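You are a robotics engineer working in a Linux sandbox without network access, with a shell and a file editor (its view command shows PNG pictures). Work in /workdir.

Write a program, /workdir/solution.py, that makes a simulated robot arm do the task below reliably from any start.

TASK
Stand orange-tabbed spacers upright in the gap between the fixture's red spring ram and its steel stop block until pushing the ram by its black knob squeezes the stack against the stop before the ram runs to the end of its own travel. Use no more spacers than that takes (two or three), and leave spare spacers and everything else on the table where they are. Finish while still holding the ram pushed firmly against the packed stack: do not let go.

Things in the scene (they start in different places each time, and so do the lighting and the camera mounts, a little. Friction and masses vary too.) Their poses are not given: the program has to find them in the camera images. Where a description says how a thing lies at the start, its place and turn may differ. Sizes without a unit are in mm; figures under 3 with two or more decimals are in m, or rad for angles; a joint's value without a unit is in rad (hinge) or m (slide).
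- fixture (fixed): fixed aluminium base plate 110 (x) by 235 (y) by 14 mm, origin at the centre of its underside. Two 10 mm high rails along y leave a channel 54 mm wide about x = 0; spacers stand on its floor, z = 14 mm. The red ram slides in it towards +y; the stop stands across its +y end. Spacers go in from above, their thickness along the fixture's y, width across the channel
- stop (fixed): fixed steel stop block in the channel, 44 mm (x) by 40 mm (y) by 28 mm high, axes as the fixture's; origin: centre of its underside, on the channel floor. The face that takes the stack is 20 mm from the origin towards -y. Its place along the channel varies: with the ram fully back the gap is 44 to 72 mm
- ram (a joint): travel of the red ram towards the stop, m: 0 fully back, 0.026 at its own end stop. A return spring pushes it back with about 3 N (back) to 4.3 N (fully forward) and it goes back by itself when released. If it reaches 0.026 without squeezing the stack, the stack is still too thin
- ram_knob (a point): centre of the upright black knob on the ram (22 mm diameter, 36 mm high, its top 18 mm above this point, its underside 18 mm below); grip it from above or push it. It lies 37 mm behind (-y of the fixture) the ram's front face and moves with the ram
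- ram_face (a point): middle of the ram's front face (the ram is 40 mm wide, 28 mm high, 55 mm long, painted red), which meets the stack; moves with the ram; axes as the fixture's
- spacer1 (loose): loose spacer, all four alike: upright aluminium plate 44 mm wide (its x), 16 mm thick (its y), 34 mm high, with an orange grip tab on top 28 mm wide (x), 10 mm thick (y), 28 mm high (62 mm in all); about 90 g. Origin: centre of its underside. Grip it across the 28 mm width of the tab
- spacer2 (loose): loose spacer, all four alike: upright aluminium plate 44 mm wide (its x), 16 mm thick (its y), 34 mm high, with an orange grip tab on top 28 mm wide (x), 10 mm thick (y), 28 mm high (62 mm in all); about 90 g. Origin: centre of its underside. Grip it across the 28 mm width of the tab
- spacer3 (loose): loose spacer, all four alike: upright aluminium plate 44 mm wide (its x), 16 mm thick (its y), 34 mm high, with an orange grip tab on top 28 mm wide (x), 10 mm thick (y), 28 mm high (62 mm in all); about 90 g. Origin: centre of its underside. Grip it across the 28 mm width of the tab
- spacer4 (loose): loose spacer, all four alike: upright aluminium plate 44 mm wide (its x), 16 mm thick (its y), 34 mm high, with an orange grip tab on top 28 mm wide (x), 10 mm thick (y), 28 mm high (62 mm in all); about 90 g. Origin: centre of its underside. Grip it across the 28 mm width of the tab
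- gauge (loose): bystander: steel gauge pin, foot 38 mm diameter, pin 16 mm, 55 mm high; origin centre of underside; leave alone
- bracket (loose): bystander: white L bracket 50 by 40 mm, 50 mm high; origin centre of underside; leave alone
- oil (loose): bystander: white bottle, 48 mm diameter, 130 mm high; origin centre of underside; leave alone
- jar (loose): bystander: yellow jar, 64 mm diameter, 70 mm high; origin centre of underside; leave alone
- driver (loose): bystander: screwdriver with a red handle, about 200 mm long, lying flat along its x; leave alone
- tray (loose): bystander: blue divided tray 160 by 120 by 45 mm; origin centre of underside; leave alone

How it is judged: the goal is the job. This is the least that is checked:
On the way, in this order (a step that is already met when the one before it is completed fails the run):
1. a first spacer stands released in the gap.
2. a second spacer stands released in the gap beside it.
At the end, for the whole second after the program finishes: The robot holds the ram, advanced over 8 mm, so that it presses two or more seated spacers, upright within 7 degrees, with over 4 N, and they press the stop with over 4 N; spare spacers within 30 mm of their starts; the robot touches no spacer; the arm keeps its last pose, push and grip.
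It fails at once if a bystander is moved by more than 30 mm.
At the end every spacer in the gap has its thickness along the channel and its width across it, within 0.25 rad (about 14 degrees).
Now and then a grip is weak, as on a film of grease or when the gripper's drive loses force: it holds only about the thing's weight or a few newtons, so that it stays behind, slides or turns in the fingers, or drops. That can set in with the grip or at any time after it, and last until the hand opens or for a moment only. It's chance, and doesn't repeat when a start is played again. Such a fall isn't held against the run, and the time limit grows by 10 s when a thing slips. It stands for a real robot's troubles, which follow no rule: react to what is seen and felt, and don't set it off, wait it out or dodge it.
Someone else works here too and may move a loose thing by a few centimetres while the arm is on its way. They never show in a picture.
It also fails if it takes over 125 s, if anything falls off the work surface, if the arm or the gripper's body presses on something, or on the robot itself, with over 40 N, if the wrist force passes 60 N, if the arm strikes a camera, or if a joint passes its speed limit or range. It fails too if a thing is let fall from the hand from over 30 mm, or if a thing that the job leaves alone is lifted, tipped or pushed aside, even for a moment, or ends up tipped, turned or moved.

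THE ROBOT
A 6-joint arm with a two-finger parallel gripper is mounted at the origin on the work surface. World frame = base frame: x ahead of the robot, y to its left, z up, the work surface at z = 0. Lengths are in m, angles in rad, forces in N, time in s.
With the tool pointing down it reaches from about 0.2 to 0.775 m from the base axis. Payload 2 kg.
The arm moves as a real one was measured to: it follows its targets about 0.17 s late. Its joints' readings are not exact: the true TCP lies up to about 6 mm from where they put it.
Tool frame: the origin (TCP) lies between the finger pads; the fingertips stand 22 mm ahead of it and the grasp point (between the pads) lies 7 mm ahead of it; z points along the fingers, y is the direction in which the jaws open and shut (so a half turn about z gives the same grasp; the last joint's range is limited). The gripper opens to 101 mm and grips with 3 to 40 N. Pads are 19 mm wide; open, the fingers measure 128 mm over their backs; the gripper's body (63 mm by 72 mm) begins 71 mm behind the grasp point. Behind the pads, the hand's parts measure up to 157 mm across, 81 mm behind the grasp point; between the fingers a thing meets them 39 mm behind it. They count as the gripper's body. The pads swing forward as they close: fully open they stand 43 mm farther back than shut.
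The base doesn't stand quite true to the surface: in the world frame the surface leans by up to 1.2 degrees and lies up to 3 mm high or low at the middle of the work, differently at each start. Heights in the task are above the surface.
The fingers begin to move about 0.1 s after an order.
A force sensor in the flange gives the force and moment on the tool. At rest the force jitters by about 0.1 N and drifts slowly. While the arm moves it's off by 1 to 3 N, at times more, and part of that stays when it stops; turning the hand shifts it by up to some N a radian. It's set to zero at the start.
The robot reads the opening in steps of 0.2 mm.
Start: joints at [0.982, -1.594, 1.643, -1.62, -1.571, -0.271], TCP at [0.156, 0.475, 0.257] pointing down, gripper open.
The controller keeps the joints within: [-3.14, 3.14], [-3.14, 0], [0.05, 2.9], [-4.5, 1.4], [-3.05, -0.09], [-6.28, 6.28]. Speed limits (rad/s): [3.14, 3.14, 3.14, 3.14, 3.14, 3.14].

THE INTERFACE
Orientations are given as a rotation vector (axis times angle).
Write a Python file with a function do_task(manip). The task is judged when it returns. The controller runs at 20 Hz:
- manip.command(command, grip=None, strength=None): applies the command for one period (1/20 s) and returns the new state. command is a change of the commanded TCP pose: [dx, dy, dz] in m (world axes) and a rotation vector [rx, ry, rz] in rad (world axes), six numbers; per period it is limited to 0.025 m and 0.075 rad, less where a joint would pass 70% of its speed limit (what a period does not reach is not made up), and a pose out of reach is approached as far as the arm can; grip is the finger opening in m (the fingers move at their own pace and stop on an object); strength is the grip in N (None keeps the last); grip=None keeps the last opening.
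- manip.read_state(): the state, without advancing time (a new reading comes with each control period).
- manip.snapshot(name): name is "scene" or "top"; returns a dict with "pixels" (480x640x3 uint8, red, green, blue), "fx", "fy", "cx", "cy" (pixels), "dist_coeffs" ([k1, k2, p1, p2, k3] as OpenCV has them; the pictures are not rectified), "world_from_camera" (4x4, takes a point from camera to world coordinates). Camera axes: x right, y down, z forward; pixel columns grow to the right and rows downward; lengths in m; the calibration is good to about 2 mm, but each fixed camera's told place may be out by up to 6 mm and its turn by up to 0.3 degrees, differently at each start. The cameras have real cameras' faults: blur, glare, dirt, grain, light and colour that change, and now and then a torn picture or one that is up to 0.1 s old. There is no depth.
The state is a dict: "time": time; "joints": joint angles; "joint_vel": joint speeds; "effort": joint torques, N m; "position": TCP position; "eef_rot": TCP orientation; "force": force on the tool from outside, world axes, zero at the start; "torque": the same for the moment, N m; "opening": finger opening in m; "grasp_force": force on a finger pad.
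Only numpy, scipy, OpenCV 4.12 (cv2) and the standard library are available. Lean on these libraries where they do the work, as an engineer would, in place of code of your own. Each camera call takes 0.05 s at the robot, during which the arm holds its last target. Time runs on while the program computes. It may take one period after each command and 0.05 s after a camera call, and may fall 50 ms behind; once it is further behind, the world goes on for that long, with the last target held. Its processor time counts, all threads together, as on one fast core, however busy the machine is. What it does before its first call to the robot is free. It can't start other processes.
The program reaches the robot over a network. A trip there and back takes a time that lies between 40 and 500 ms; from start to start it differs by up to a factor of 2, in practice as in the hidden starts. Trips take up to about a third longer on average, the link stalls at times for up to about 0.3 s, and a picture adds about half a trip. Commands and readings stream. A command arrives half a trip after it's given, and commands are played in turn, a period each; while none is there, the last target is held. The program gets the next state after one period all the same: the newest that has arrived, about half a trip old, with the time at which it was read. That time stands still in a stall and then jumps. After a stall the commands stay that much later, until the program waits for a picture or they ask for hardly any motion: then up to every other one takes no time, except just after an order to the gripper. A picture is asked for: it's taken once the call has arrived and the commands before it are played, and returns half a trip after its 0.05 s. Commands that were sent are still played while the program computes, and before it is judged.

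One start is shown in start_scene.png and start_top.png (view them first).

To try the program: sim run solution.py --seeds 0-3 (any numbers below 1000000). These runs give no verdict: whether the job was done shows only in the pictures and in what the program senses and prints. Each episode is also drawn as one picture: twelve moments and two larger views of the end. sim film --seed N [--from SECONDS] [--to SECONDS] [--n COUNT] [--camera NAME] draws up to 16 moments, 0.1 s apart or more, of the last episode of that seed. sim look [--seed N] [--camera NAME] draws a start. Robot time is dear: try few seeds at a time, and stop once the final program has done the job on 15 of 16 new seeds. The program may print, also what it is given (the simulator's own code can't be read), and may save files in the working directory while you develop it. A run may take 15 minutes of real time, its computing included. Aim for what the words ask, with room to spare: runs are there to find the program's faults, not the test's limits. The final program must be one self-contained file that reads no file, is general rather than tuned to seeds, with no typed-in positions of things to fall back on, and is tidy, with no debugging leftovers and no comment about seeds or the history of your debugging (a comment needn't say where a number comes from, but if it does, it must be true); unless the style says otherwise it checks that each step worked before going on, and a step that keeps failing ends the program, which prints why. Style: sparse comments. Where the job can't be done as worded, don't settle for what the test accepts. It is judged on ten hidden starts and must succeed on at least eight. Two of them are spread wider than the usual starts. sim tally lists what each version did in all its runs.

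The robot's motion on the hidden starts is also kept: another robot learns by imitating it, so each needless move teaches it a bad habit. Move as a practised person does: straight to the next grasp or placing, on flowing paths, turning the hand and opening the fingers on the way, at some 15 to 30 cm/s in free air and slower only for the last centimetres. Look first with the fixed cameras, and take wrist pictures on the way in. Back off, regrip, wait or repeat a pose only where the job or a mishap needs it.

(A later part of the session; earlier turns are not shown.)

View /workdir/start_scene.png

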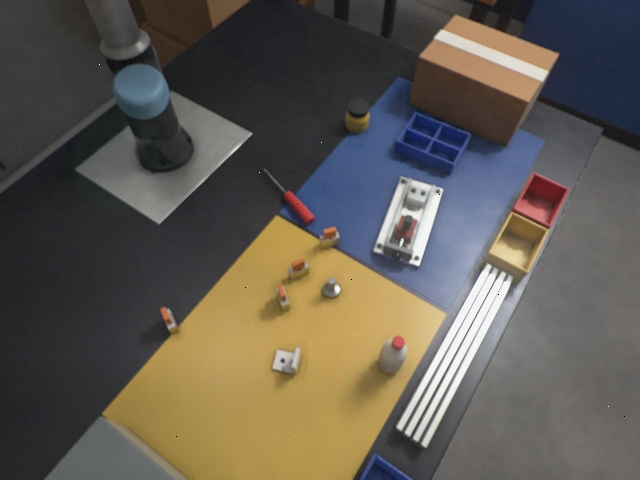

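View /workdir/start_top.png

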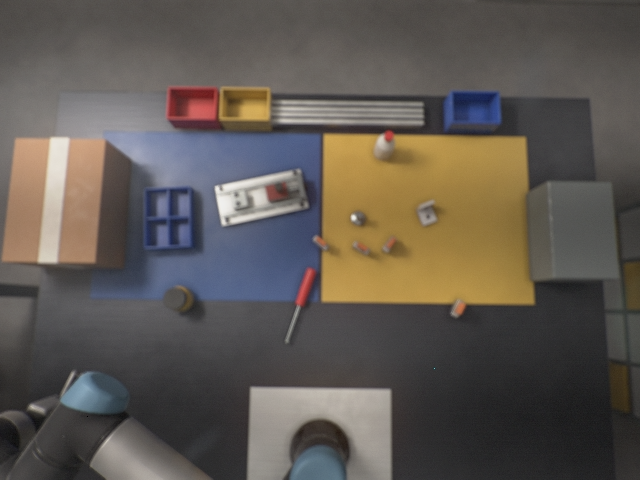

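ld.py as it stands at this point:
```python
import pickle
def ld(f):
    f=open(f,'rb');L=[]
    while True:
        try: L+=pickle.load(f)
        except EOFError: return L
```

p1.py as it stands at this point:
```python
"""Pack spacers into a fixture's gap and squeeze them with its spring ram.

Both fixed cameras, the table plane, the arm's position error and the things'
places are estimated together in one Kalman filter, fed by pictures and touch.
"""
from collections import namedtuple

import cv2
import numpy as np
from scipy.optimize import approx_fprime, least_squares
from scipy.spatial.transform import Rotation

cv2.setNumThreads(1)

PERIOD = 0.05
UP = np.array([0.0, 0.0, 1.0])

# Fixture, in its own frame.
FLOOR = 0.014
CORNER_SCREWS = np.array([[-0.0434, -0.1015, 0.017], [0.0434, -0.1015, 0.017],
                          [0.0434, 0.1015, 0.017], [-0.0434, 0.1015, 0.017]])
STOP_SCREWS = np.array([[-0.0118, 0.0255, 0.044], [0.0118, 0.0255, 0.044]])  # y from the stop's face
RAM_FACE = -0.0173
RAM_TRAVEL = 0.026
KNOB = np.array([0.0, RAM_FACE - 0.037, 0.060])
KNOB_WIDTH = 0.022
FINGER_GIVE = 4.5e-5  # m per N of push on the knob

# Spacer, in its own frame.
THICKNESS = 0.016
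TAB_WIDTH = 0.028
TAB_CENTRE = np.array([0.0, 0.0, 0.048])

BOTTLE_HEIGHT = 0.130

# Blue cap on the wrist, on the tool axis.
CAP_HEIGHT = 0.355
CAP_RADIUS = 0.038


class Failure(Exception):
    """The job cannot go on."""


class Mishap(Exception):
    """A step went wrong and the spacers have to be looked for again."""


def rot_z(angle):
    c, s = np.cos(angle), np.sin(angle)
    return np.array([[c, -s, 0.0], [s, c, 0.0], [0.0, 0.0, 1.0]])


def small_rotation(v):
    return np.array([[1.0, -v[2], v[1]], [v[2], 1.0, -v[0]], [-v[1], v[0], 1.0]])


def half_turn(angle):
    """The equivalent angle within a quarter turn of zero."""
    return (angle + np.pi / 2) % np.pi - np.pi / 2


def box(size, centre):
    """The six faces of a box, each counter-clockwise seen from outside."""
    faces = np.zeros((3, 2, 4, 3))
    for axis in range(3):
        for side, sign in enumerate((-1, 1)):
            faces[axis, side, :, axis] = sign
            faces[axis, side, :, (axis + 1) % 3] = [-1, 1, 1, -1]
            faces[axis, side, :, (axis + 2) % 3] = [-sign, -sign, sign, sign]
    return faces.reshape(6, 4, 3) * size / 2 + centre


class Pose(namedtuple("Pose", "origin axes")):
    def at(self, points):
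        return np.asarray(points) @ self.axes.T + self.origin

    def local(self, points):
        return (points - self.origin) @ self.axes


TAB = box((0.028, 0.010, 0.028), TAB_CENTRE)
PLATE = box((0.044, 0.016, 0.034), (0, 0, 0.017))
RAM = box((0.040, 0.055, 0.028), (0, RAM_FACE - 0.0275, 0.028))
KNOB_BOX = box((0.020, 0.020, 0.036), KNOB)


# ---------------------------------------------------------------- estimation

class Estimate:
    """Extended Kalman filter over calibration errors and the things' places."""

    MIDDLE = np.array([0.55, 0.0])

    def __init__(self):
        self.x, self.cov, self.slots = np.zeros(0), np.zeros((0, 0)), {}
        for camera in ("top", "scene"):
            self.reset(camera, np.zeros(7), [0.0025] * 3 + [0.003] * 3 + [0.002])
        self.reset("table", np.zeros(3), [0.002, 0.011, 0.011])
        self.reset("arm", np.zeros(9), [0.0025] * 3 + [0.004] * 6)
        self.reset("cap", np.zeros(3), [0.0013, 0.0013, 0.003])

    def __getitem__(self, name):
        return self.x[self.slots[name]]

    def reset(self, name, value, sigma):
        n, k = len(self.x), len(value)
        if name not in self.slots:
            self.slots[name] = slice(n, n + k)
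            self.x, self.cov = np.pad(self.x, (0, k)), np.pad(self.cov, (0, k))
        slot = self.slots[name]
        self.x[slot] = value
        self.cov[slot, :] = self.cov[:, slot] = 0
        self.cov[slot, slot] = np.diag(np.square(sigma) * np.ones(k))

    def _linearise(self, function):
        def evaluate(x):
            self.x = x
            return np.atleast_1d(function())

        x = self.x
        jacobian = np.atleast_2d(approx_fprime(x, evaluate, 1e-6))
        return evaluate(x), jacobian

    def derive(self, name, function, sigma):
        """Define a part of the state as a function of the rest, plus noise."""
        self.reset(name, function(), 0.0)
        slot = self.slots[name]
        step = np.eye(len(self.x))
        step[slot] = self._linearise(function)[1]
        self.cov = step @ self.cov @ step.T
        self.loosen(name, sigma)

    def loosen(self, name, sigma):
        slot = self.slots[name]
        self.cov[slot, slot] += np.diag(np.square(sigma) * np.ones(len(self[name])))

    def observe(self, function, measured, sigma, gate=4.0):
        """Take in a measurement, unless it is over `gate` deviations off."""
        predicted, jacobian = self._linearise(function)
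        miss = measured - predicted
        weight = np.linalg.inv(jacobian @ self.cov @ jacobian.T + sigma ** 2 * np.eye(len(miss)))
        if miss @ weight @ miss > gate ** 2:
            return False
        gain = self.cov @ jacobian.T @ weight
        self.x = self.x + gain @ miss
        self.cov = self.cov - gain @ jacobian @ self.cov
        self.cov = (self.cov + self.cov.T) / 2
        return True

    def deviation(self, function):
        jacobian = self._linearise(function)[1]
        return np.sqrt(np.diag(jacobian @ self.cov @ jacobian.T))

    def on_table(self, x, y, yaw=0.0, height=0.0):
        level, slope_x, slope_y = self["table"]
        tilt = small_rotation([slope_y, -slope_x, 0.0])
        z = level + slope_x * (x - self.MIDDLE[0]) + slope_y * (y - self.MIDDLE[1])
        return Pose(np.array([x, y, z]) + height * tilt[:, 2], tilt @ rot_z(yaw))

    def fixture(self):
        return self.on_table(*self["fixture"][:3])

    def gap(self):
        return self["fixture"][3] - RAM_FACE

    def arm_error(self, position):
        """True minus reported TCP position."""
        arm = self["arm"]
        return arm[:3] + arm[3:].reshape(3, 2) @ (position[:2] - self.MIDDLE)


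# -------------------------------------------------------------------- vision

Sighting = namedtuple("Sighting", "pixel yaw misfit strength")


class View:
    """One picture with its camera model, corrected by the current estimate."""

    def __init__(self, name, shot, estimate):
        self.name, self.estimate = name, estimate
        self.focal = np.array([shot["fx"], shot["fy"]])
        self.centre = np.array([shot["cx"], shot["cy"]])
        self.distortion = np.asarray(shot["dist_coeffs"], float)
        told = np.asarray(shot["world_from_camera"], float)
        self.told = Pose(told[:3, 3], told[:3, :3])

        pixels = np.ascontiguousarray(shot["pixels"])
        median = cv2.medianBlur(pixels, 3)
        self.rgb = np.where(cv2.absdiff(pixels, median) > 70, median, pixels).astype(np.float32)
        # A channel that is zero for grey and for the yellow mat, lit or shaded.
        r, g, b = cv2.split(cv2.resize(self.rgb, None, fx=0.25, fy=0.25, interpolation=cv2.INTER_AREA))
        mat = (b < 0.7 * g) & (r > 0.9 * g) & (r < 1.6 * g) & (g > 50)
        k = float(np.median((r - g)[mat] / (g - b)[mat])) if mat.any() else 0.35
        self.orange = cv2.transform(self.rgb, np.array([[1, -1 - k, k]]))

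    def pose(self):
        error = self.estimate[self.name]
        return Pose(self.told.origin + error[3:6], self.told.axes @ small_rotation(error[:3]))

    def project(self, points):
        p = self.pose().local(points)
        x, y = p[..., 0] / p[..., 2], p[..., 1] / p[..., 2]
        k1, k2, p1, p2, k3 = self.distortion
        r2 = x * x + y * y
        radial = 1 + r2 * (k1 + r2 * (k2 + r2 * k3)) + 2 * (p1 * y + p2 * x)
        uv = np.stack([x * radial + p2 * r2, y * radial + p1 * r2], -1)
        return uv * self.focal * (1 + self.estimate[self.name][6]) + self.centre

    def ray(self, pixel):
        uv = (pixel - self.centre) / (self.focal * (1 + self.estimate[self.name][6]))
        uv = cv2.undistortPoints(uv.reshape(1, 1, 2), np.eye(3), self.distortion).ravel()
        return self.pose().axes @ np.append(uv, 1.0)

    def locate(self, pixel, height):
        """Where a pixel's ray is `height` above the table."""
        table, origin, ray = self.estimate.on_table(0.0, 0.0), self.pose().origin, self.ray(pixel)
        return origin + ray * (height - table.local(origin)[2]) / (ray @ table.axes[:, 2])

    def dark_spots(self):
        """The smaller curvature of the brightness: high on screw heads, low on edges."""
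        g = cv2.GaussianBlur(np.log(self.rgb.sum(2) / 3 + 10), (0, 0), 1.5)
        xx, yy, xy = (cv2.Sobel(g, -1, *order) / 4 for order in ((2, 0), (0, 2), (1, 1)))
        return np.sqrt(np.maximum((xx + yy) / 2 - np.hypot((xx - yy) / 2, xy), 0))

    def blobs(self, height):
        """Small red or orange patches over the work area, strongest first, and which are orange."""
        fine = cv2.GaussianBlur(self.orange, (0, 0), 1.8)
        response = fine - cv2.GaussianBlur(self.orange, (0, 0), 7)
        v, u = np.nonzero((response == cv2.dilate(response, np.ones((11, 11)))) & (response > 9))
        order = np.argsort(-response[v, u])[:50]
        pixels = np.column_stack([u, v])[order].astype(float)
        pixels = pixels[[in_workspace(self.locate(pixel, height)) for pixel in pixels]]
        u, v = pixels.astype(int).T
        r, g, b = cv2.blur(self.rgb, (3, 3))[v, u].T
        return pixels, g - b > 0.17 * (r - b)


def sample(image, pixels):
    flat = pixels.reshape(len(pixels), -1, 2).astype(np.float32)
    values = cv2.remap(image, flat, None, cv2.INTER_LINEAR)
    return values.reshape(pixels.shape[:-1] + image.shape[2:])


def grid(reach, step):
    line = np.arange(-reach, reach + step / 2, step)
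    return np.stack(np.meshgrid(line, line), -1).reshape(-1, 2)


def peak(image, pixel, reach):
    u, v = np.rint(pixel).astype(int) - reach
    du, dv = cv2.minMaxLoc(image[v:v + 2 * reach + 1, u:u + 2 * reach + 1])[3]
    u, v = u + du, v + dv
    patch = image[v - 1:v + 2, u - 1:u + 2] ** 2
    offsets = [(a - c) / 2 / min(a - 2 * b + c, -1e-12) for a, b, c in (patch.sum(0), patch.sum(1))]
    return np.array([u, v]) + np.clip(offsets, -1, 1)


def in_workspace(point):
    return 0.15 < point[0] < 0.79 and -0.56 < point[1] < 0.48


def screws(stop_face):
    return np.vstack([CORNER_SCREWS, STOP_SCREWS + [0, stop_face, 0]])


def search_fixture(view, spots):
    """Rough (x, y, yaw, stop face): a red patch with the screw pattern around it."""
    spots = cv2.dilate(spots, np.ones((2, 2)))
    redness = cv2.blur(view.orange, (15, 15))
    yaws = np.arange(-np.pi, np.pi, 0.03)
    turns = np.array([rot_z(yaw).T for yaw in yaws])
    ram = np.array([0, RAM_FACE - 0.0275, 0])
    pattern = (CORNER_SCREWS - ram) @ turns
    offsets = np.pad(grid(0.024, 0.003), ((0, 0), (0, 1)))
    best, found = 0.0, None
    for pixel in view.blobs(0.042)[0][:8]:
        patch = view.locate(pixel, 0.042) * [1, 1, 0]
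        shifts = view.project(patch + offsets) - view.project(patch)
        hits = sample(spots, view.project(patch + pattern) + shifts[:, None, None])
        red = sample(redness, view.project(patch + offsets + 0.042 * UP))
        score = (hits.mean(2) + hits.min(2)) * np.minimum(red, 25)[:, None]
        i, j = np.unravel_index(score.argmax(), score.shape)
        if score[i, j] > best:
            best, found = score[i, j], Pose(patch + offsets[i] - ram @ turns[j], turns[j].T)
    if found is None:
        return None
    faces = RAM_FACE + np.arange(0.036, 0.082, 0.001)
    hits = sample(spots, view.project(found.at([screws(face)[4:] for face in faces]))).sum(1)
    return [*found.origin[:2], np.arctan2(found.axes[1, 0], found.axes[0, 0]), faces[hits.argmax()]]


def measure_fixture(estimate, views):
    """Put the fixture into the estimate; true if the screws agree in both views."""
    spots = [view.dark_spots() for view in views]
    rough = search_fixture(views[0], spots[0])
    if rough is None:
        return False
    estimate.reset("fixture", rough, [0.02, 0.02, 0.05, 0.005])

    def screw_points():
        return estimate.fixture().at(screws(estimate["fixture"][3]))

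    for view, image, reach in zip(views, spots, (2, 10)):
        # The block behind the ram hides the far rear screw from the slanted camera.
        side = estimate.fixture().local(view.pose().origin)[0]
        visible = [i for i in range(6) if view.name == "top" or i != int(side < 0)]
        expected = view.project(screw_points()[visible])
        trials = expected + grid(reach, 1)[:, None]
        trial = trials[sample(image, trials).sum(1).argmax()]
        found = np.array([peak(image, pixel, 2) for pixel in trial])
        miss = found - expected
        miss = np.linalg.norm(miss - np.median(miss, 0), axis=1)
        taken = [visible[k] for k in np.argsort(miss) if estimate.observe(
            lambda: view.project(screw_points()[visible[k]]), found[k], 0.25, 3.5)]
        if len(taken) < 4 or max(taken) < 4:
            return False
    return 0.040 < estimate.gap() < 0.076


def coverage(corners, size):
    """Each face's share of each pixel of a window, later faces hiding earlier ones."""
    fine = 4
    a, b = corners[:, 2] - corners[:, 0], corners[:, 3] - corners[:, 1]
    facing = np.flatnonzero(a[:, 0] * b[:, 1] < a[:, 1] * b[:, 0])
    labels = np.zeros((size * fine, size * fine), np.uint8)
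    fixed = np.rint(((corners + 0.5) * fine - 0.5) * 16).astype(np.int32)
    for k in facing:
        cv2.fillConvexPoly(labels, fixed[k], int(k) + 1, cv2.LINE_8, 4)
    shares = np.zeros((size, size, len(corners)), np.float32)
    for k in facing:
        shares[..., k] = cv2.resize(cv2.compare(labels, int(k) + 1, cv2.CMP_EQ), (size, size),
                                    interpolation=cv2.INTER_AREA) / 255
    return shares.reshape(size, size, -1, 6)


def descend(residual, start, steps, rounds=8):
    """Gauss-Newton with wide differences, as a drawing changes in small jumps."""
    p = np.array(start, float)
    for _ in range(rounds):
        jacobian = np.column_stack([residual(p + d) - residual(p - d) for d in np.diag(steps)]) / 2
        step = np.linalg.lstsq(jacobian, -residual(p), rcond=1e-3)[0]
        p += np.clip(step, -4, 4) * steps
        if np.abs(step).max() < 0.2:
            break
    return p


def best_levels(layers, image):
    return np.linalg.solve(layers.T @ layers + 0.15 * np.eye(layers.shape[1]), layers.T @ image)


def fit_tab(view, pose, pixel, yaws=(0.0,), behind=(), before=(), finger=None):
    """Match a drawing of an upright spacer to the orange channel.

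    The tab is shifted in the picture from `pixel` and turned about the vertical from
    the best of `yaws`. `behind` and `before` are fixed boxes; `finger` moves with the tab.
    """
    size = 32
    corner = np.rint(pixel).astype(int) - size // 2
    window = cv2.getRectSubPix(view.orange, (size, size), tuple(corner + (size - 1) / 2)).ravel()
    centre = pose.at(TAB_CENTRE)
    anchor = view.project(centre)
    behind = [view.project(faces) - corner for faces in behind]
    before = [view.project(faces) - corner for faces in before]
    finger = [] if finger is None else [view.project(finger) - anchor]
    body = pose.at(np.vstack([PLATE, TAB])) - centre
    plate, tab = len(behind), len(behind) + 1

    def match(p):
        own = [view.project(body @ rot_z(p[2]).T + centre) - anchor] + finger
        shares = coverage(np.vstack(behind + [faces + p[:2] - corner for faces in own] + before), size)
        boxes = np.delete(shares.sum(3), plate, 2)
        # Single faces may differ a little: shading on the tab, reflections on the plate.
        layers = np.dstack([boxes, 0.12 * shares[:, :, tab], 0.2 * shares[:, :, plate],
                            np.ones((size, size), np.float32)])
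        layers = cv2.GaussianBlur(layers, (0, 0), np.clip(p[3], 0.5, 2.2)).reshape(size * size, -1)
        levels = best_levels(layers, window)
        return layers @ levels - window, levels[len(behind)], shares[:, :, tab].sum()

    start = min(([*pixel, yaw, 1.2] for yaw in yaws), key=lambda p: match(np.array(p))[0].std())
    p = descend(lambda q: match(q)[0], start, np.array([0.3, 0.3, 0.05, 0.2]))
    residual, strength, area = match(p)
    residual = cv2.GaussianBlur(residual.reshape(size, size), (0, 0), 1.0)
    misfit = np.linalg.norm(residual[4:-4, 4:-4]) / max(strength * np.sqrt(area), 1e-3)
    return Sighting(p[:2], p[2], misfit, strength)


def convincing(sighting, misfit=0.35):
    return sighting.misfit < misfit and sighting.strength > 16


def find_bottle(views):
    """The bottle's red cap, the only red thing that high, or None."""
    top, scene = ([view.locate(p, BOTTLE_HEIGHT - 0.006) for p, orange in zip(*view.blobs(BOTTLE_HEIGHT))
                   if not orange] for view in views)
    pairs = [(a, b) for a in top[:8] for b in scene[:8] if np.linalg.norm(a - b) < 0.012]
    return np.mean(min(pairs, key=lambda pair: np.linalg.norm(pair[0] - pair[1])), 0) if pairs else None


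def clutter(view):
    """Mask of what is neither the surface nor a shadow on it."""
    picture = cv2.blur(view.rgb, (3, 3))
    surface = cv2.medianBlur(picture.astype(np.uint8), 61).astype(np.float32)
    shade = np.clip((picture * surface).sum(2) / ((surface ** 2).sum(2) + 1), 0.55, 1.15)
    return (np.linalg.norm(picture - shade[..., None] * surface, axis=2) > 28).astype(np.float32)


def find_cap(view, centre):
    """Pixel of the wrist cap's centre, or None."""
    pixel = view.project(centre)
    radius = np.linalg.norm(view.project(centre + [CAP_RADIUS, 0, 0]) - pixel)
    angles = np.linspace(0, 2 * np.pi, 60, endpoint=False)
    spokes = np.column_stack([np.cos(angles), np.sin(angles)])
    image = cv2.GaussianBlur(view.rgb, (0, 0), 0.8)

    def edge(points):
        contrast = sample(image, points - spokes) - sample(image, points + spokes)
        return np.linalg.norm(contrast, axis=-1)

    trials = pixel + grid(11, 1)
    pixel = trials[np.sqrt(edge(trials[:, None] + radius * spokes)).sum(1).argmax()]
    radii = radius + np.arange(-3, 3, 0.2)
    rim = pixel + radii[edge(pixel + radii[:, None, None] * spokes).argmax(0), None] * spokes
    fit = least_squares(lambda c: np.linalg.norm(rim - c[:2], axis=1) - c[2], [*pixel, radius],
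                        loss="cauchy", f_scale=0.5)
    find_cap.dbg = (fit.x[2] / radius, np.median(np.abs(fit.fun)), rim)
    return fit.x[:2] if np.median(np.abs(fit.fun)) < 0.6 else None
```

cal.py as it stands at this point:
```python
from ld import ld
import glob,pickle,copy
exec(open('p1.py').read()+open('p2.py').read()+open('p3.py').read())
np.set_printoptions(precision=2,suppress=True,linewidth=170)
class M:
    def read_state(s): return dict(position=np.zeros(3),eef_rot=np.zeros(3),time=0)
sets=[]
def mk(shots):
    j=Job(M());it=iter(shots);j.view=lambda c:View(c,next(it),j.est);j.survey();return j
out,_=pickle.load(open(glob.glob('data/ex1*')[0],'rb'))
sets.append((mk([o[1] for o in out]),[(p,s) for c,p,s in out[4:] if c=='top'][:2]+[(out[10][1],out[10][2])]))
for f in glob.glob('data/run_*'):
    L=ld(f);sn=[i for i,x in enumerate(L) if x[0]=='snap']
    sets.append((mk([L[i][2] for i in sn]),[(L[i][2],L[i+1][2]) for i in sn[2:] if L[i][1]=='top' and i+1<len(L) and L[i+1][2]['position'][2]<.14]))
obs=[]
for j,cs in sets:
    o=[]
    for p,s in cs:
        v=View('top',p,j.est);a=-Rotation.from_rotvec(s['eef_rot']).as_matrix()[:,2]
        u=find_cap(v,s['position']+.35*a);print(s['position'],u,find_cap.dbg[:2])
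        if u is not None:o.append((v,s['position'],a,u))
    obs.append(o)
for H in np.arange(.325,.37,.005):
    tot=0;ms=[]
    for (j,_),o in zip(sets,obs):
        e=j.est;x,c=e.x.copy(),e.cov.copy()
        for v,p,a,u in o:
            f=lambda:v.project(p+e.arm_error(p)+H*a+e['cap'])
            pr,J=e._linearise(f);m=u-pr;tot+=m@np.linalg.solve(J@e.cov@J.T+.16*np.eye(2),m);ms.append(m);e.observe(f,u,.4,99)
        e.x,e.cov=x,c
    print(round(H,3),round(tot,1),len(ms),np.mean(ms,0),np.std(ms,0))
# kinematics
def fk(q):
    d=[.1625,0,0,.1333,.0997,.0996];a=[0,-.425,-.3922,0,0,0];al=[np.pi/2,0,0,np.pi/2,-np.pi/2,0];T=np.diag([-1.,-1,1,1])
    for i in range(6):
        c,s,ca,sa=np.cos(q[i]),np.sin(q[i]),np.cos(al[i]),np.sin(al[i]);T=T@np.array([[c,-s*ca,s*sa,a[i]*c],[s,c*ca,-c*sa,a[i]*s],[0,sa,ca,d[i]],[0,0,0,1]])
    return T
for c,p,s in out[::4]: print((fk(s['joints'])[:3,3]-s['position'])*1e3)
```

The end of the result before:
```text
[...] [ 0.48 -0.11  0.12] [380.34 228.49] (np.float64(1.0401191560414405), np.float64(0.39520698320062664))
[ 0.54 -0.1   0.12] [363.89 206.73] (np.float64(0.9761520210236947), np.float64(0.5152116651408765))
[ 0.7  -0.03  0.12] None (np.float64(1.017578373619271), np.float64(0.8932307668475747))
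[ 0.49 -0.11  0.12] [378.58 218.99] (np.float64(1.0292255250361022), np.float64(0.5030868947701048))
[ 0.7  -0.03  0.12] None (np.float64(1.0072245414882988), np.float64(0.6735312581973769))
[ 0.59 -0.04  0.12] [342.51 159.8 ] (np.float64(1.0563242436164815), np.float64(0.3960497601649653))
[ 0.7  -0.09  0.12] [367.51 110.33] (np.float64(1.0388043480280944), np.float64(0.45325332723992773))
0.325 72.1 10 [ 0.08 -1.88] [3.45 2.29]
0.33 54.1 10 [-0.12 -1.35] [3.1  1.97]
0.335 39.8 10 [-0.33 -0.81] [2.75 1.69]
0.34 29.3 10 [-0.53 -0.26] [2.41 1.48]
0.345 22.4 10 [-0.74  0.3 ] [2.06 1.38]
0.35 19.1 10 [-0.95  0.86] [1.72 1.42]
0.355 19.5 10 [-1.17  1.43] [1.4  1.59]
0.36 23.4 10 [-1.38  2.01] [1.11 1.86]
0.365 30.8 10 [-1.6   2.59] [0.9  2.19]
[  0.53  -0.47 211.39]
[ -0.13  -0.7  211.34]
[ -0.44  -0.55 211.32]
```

```bash
cd /workdir; cat >> cal.py <<'E'
ims=[]
for j,cs in sets:
    for p,s in cs:
        v=View('top',p,j.est);a=-Rotation.from_rotvec(s['eef_rot']).as_matrix()[:,2];u=np.rint(v.project(s['position']+.352*a))
        find_cap(v,s['position']+.352*a)
        c=cv2.resize(cv2.getRectSubPix(p['pixels'][...,::-1].copy(),(75,75),tuple(u)),None,fx=6,fy=6,interpolation=cv2.INTER_CUBIC)
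        for q in find_cap.dbg[2]: cv2.circle(c,tuple(np.rint((q-u+37.5)*6-.5).astype(int).tolist()),1,(0,0,255),-1)
        ims.append(c)
cv2.imwrite('a.png',np.vstack([np.hstack(ims[i:i+4]) for i in (0,4,8)]))
E
python3 cal.py >/dev/null
```

View /workdir/a.png

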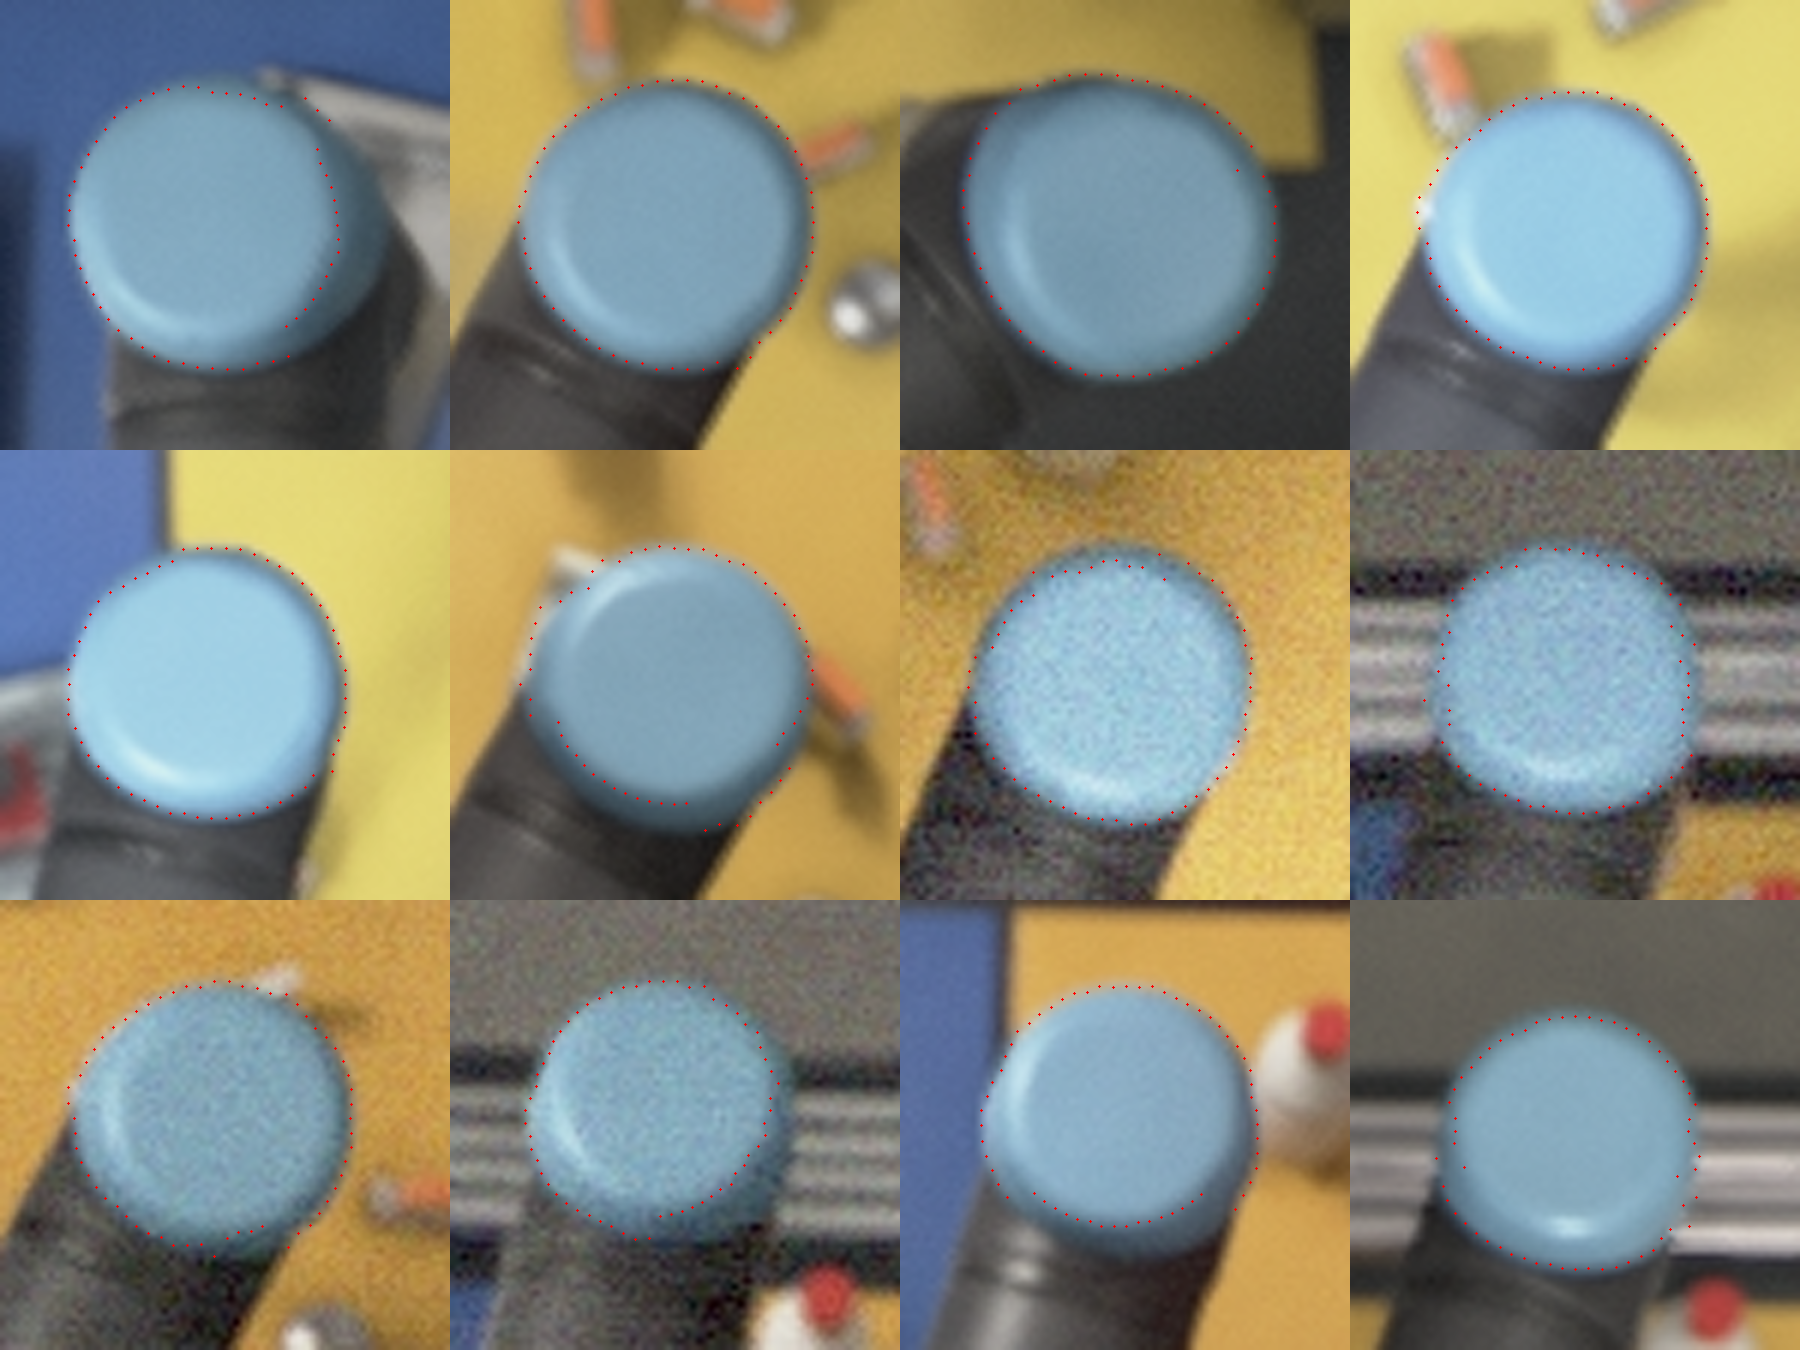

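```bash
cd /workdir; python3 - <<'E'
s=open('p1.py').read()
a=s.index('def find_cap(')
s=s[:a]+'''def find_cap(view, centre):
    """Pixel of the wrist cap's centre, or None. Colour edges ignore the shading on its sides."""
    angles = np.linspace(0, 2 * np.pi, 60, endpoint=False)
    spokes = np.column_stack([np.cos(angles), np.sin(angles)])
    pixel = view.project(centre)
    rings = [[radius * x, radius * y, height] for radius, height in CAP_RINGS for x, y in spokes]
    points = view.project(centre + rings) - pixel
    outline = points[(points @ spokes.T).argmax(0)]
    colour = cv2.GaussianBlur(view.rgb, (0, 0), 0.9)
    colour /= colour.sum(2, keepdims=True) + 20

    def edge(at):
        return np.linalg.norm(sample(colour, at - spokes) - sample(colour, at + spokes), axis=-1)

    trials = pixel + grid(11, 1)
    pixel = trials[np.sqrt(edge(trials[:, None] + outline)).sum(1).argmax()]
    reach = np.arange(-3, 3, 0.2)
    excess = reach[edge(pixel + outline + reach[:, None, None] * spokes).argmax(0)]
    fit = least_squares(lambda c: spokes @ c[:2] + c[2] - excess, np.zeros(3), loss="cauchy", f_scale=0.5)
    find_cap.dbg = (fit.x[2], np.median(np.abs(fit.fun)), pixel + outline + excess[:, None] * spokes)
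    return pixel + fit.x[:2] if np.median(np.abs(fit.fun)) < 0.8 else None
'''
s=s.replace("CAP_RADIUS = 0.038","CAP_RINGS = ((0.035, 0.012), (0.040, -0.012))  # radius and height from its centre").replace("CAP_HEIGHT = 0.355","CAP_HEIGHT = 0.350")
open('p1.py','w').write(s)
E
cat >> cal.py <<'E'
for rings in [((.035,.012),(.040,-.012)),((.033,.015),(.040,-.012)),((.036,.015),(.040,-.015)),((.034,.02),(.041,-.02)),((.037,.012),(.040,-.012)),((.039,0),),((.037,.016),(.041,-.016))]:
    CAP_RINGS=rings;r=[]
    for j,cs in sets:
        for p,s in cs:
            find_cap(View('top',p,j.est),s['position']+[0,0,.35]);r.append(find_cap.dbg[:2])
    print(rings,np.mean(r,0),np.std(r,0))
E
python3 cal.py | sed 's/np.float64//g'
```

View /workdir/a.png

```text
[0.55 0.12 0.16] [219.7  180.14] ((-0.15305607389393625), (0.44694392610606165))
[ 0.45 -0.1   0.13] [363.07 246.61] ((-0.4715822167998343), (0.35978810070805217))
[ 0.35 -0.3   0.13] [495.41 310.71] ((-0.22076572604347), (0.28065395413963234))
[ 0.49 -0.1   0.12] [368.77 220.22] ((-0.3958229900032492), (0.26516640182406187))
[ 0.55 -0.02  0.13] [316.55 191.74] ((-0.330404757639051), (0.26869374866500606))
[ 0.48 -0.11  0.12] [380.14 226.86] ((-0.10031312160765514), (0.35572570152921784))
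[ 0.54 -0.1   0.12] [363.34 204.79] ((-0.2706053364723442), (0.4608334659645119))
[ 0.7  -0.03  0.12] [324.38 110.67] ((-0.4337582055689502), (0.4595687343394834))
[ 0.49 -0.11  0.12] [378.81 218.16] ((-0.40642430824998443), (0.2776048462674434))
[ 0.7  -0.03  0.12] [328.65 102.15] ((-0.4800065506466015), (0.44317333935347625))
[ 0.59 -0.04  0.12] [342.07 158.69] ((-0.4538022241091934), (0.25955536030359816))
[ 0.7  -0.09  0.12] [367.1  109.02] ((-0.583436730616702), (0.42094915039009245))
0.325 111.0 12 [-0.25 -2.92] [2.5  2.46]
0.33 79.7 12 [-0.38 -2.37] [2.17 2.12]
0.335 54.2 12 [-0.52 -1.82] [1.83 1.8 ]
0.34 34.4 12 [-0.65 -1.26] [1.52 1.51]
0.345 20.2 12 [-0.78 -0.69] [1.23 1.27]
0.35 11.8 12 [-0.92 -0.11] [1.   1.13]
0.355 9.0 12 [-1.06  0.48] [0.89 1.12]
0.36 11.8 12 [-1.2   1.07] [0.94 1.27]
0.365 20.2 12 [-1.34  1.67] [1.14 1.52]
[  0.53  -0.47 211.39]
[ -0.13  -0.7  211.34]
[ -0.44  -0.55 211.32]
((0.035, 0.012), (0.04, -0.012)) [-0.35  0.38] [0.12 0.07]
((0.033, 0.015), (0.04, -0.012)) [-0.21  0.4 ] [0.16 0.09]
((0.036, 0.015), (0.04, -0.015)) [-0.77  0.37] [0.21 0.1 ]
((0.034, 0.02), (0.041, -0.02)) [-1.19  0.42] [0.28 0.12]
((0.037, 0.012), (0.04, -0.012)) [-0.75  0.32] [0.15 0.08]
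((0.039, 0),) [0.4  0.44] [0.49 0.12]
((0.037, 0.016), (0.041, -0.016)) [-1.43  0.35] [0.13 0.1 ]
```

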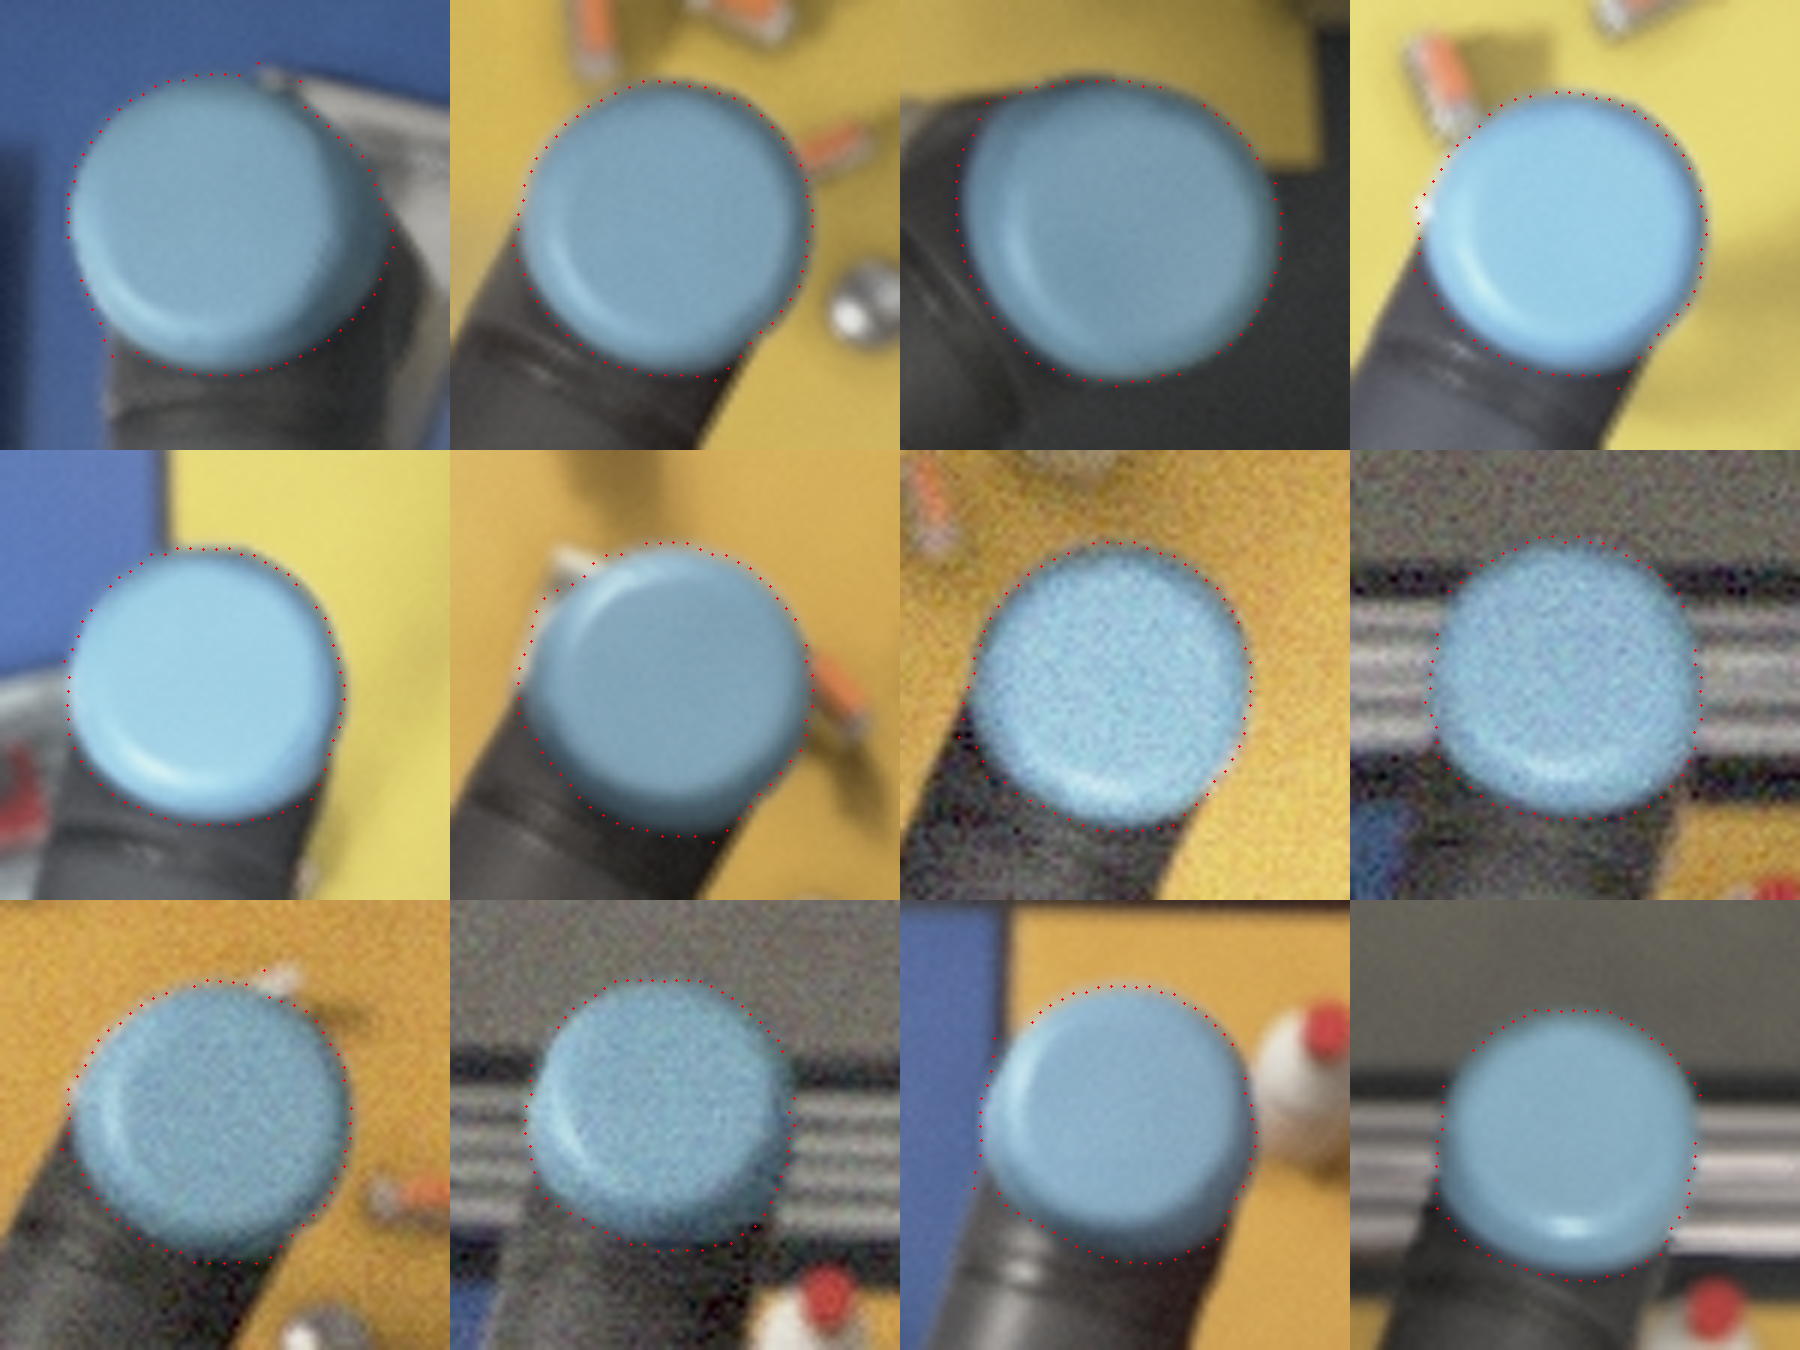

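```bash
cd /workdir; sed -i 's/^CAP_HEIGHT = 0.350/CAP_HEIGHT = 0.355/; s/^CAP_RINGS = ((0.035, 0.012), (0.040, -0.012))/CAP_RINGS = ((0.036, 0.012), (0.039, -0.012))/' p1.py
cat > rp.py <<'E'
from ld import ld
import glob,pickle,sys,builtins
exec(open('p1.py').read()+open('p2.py').read()+open('p3.py').read())
np.set_printoptions(precision=2,suppress=True,linewidth=170)
class M:
    def read_state(s): return dict(position=np.zeros(3),eef_rot=np.zeros(3),time=0)
def quiet(f,*a):
    p=builtins.print;builtins.print=lambda *a,**k:0
    try: return f(*a)
    finally: builtins.print=p
def helds(f):
    """yields job, view, position at each first held picture, with only the cap as calibration"""
    L=ld(f);sn=[i for i,x in enumerate(L) if x[0]=='snap']
    j=Job(M());it=iter([L[i][2] for i in sn]);j.view=lambda c:View(c,next(it),j.est);j.survey();e=j.est
    pos=np.array(L[0][2]['position']);fresh=False
    for i,(k,a,r) in enumerate(L):
        if k=='cmd':
            pos=pos+a[0][:3]
            if a[1] is not None and abs(a[1]-.0145)<.001:
                sp=min(j.spacers,key=lambda s:np.linalg.norm(e[s.name]-pos[:2]));quiet(j.follow,look,sp)
                ax=Rotation.from_rotvec(L[i+10][2]['eef_rot']).as_matrix();g=pos.copy();fresh=True
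                e.derive("hand", lambda: (j.pose_of(sp).origin - j.true_tcp(g)) @ ax * [1, 0, 1], 0.0005)
        if k=='snap' and i>sn[1] and i+1<len(L):
            v=View(a,r,e);j.arm.state=L[i+1][2];j.view=lambda c:v
            if a=='top' and not j.cap_seen: quiet(j.look_at_cap)
            if a=='scene':
                if fresh: fresh=False;yield j,v,j.arm.state['position']
                else: look=v
if __name__=='__main__':
  ims=[]
  for f in sorted(glob.glob('data/run_*')):
    for j,v,p in helds(f):
        pose=j.held_pose(p,j.fixture_tool_axes());u=np.rint(v.project(pose.at(TAB_CENTRE)));print(f,j.est['hand']*1e3)
        c=cv2.resize(cv2.getRectSubPix(v.rgb[...,::-1].copy(),(41,45),tuple(u)),None,fx=9,fy=9,interpolation=cv2.INTER_CUBIC)
        c=(255*np.clip(c/255,0,1)**.7).astype(np.uint8);T=Pose(j.true_tcp(p),pose.axes)
        for B,col in ((pose.at(TAB),(0,255,0)),(T.at(box((.008,.019,.03),(.018,0,-.0043))),(255,255,0))):
            for q in v.project(B):
                a,b=q[2]-q[0],q[3]-q[1]
                if a[0]*b[1]<a[1]*b[0]: cv2.polylines(c,[np.rint((q-u+[20.5,22.5])*9-.5).astype(np.int32)],True,col,1)
        ims.append(c)
  while len(ims)%5: ims.append(ims[0]*0)
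  cv2.imwrite('a.png',np.vstack([np.hstack(ims[i:i+5]) for i in range(0,len(ims),5)]))
E
python3 rp.py
```

View /workdir/a.png

```text
data/run_3296910.pkl [-1.17 -0.   61.14]
data/run_3296910.pkl [-2.15 -0.   60.44]
data/run_3443323.pkl [-0.4  -0.   61.09]
data/run_3513030.pkl [-0.6  -0.   61.07]
data/run_3513030.pkl [-2.29 -0.   61.59]
data/run_3545896.pkl [-0.92  0.   60.94]
data/run_3545896.pkl [ 1.42  0.   61.32]
data/run_3596737.pkl [-1.15 -0.   61.18]
data/run_3596737.pkl [-0.72  0.   62.66]
data/run_3644467.pkl [-0.98  0.   61.09]
data/run_3644467.pkl [-4.7   0.   62.58]
data/run_3986586.pkl [-0.05 -0.   60.99]
```

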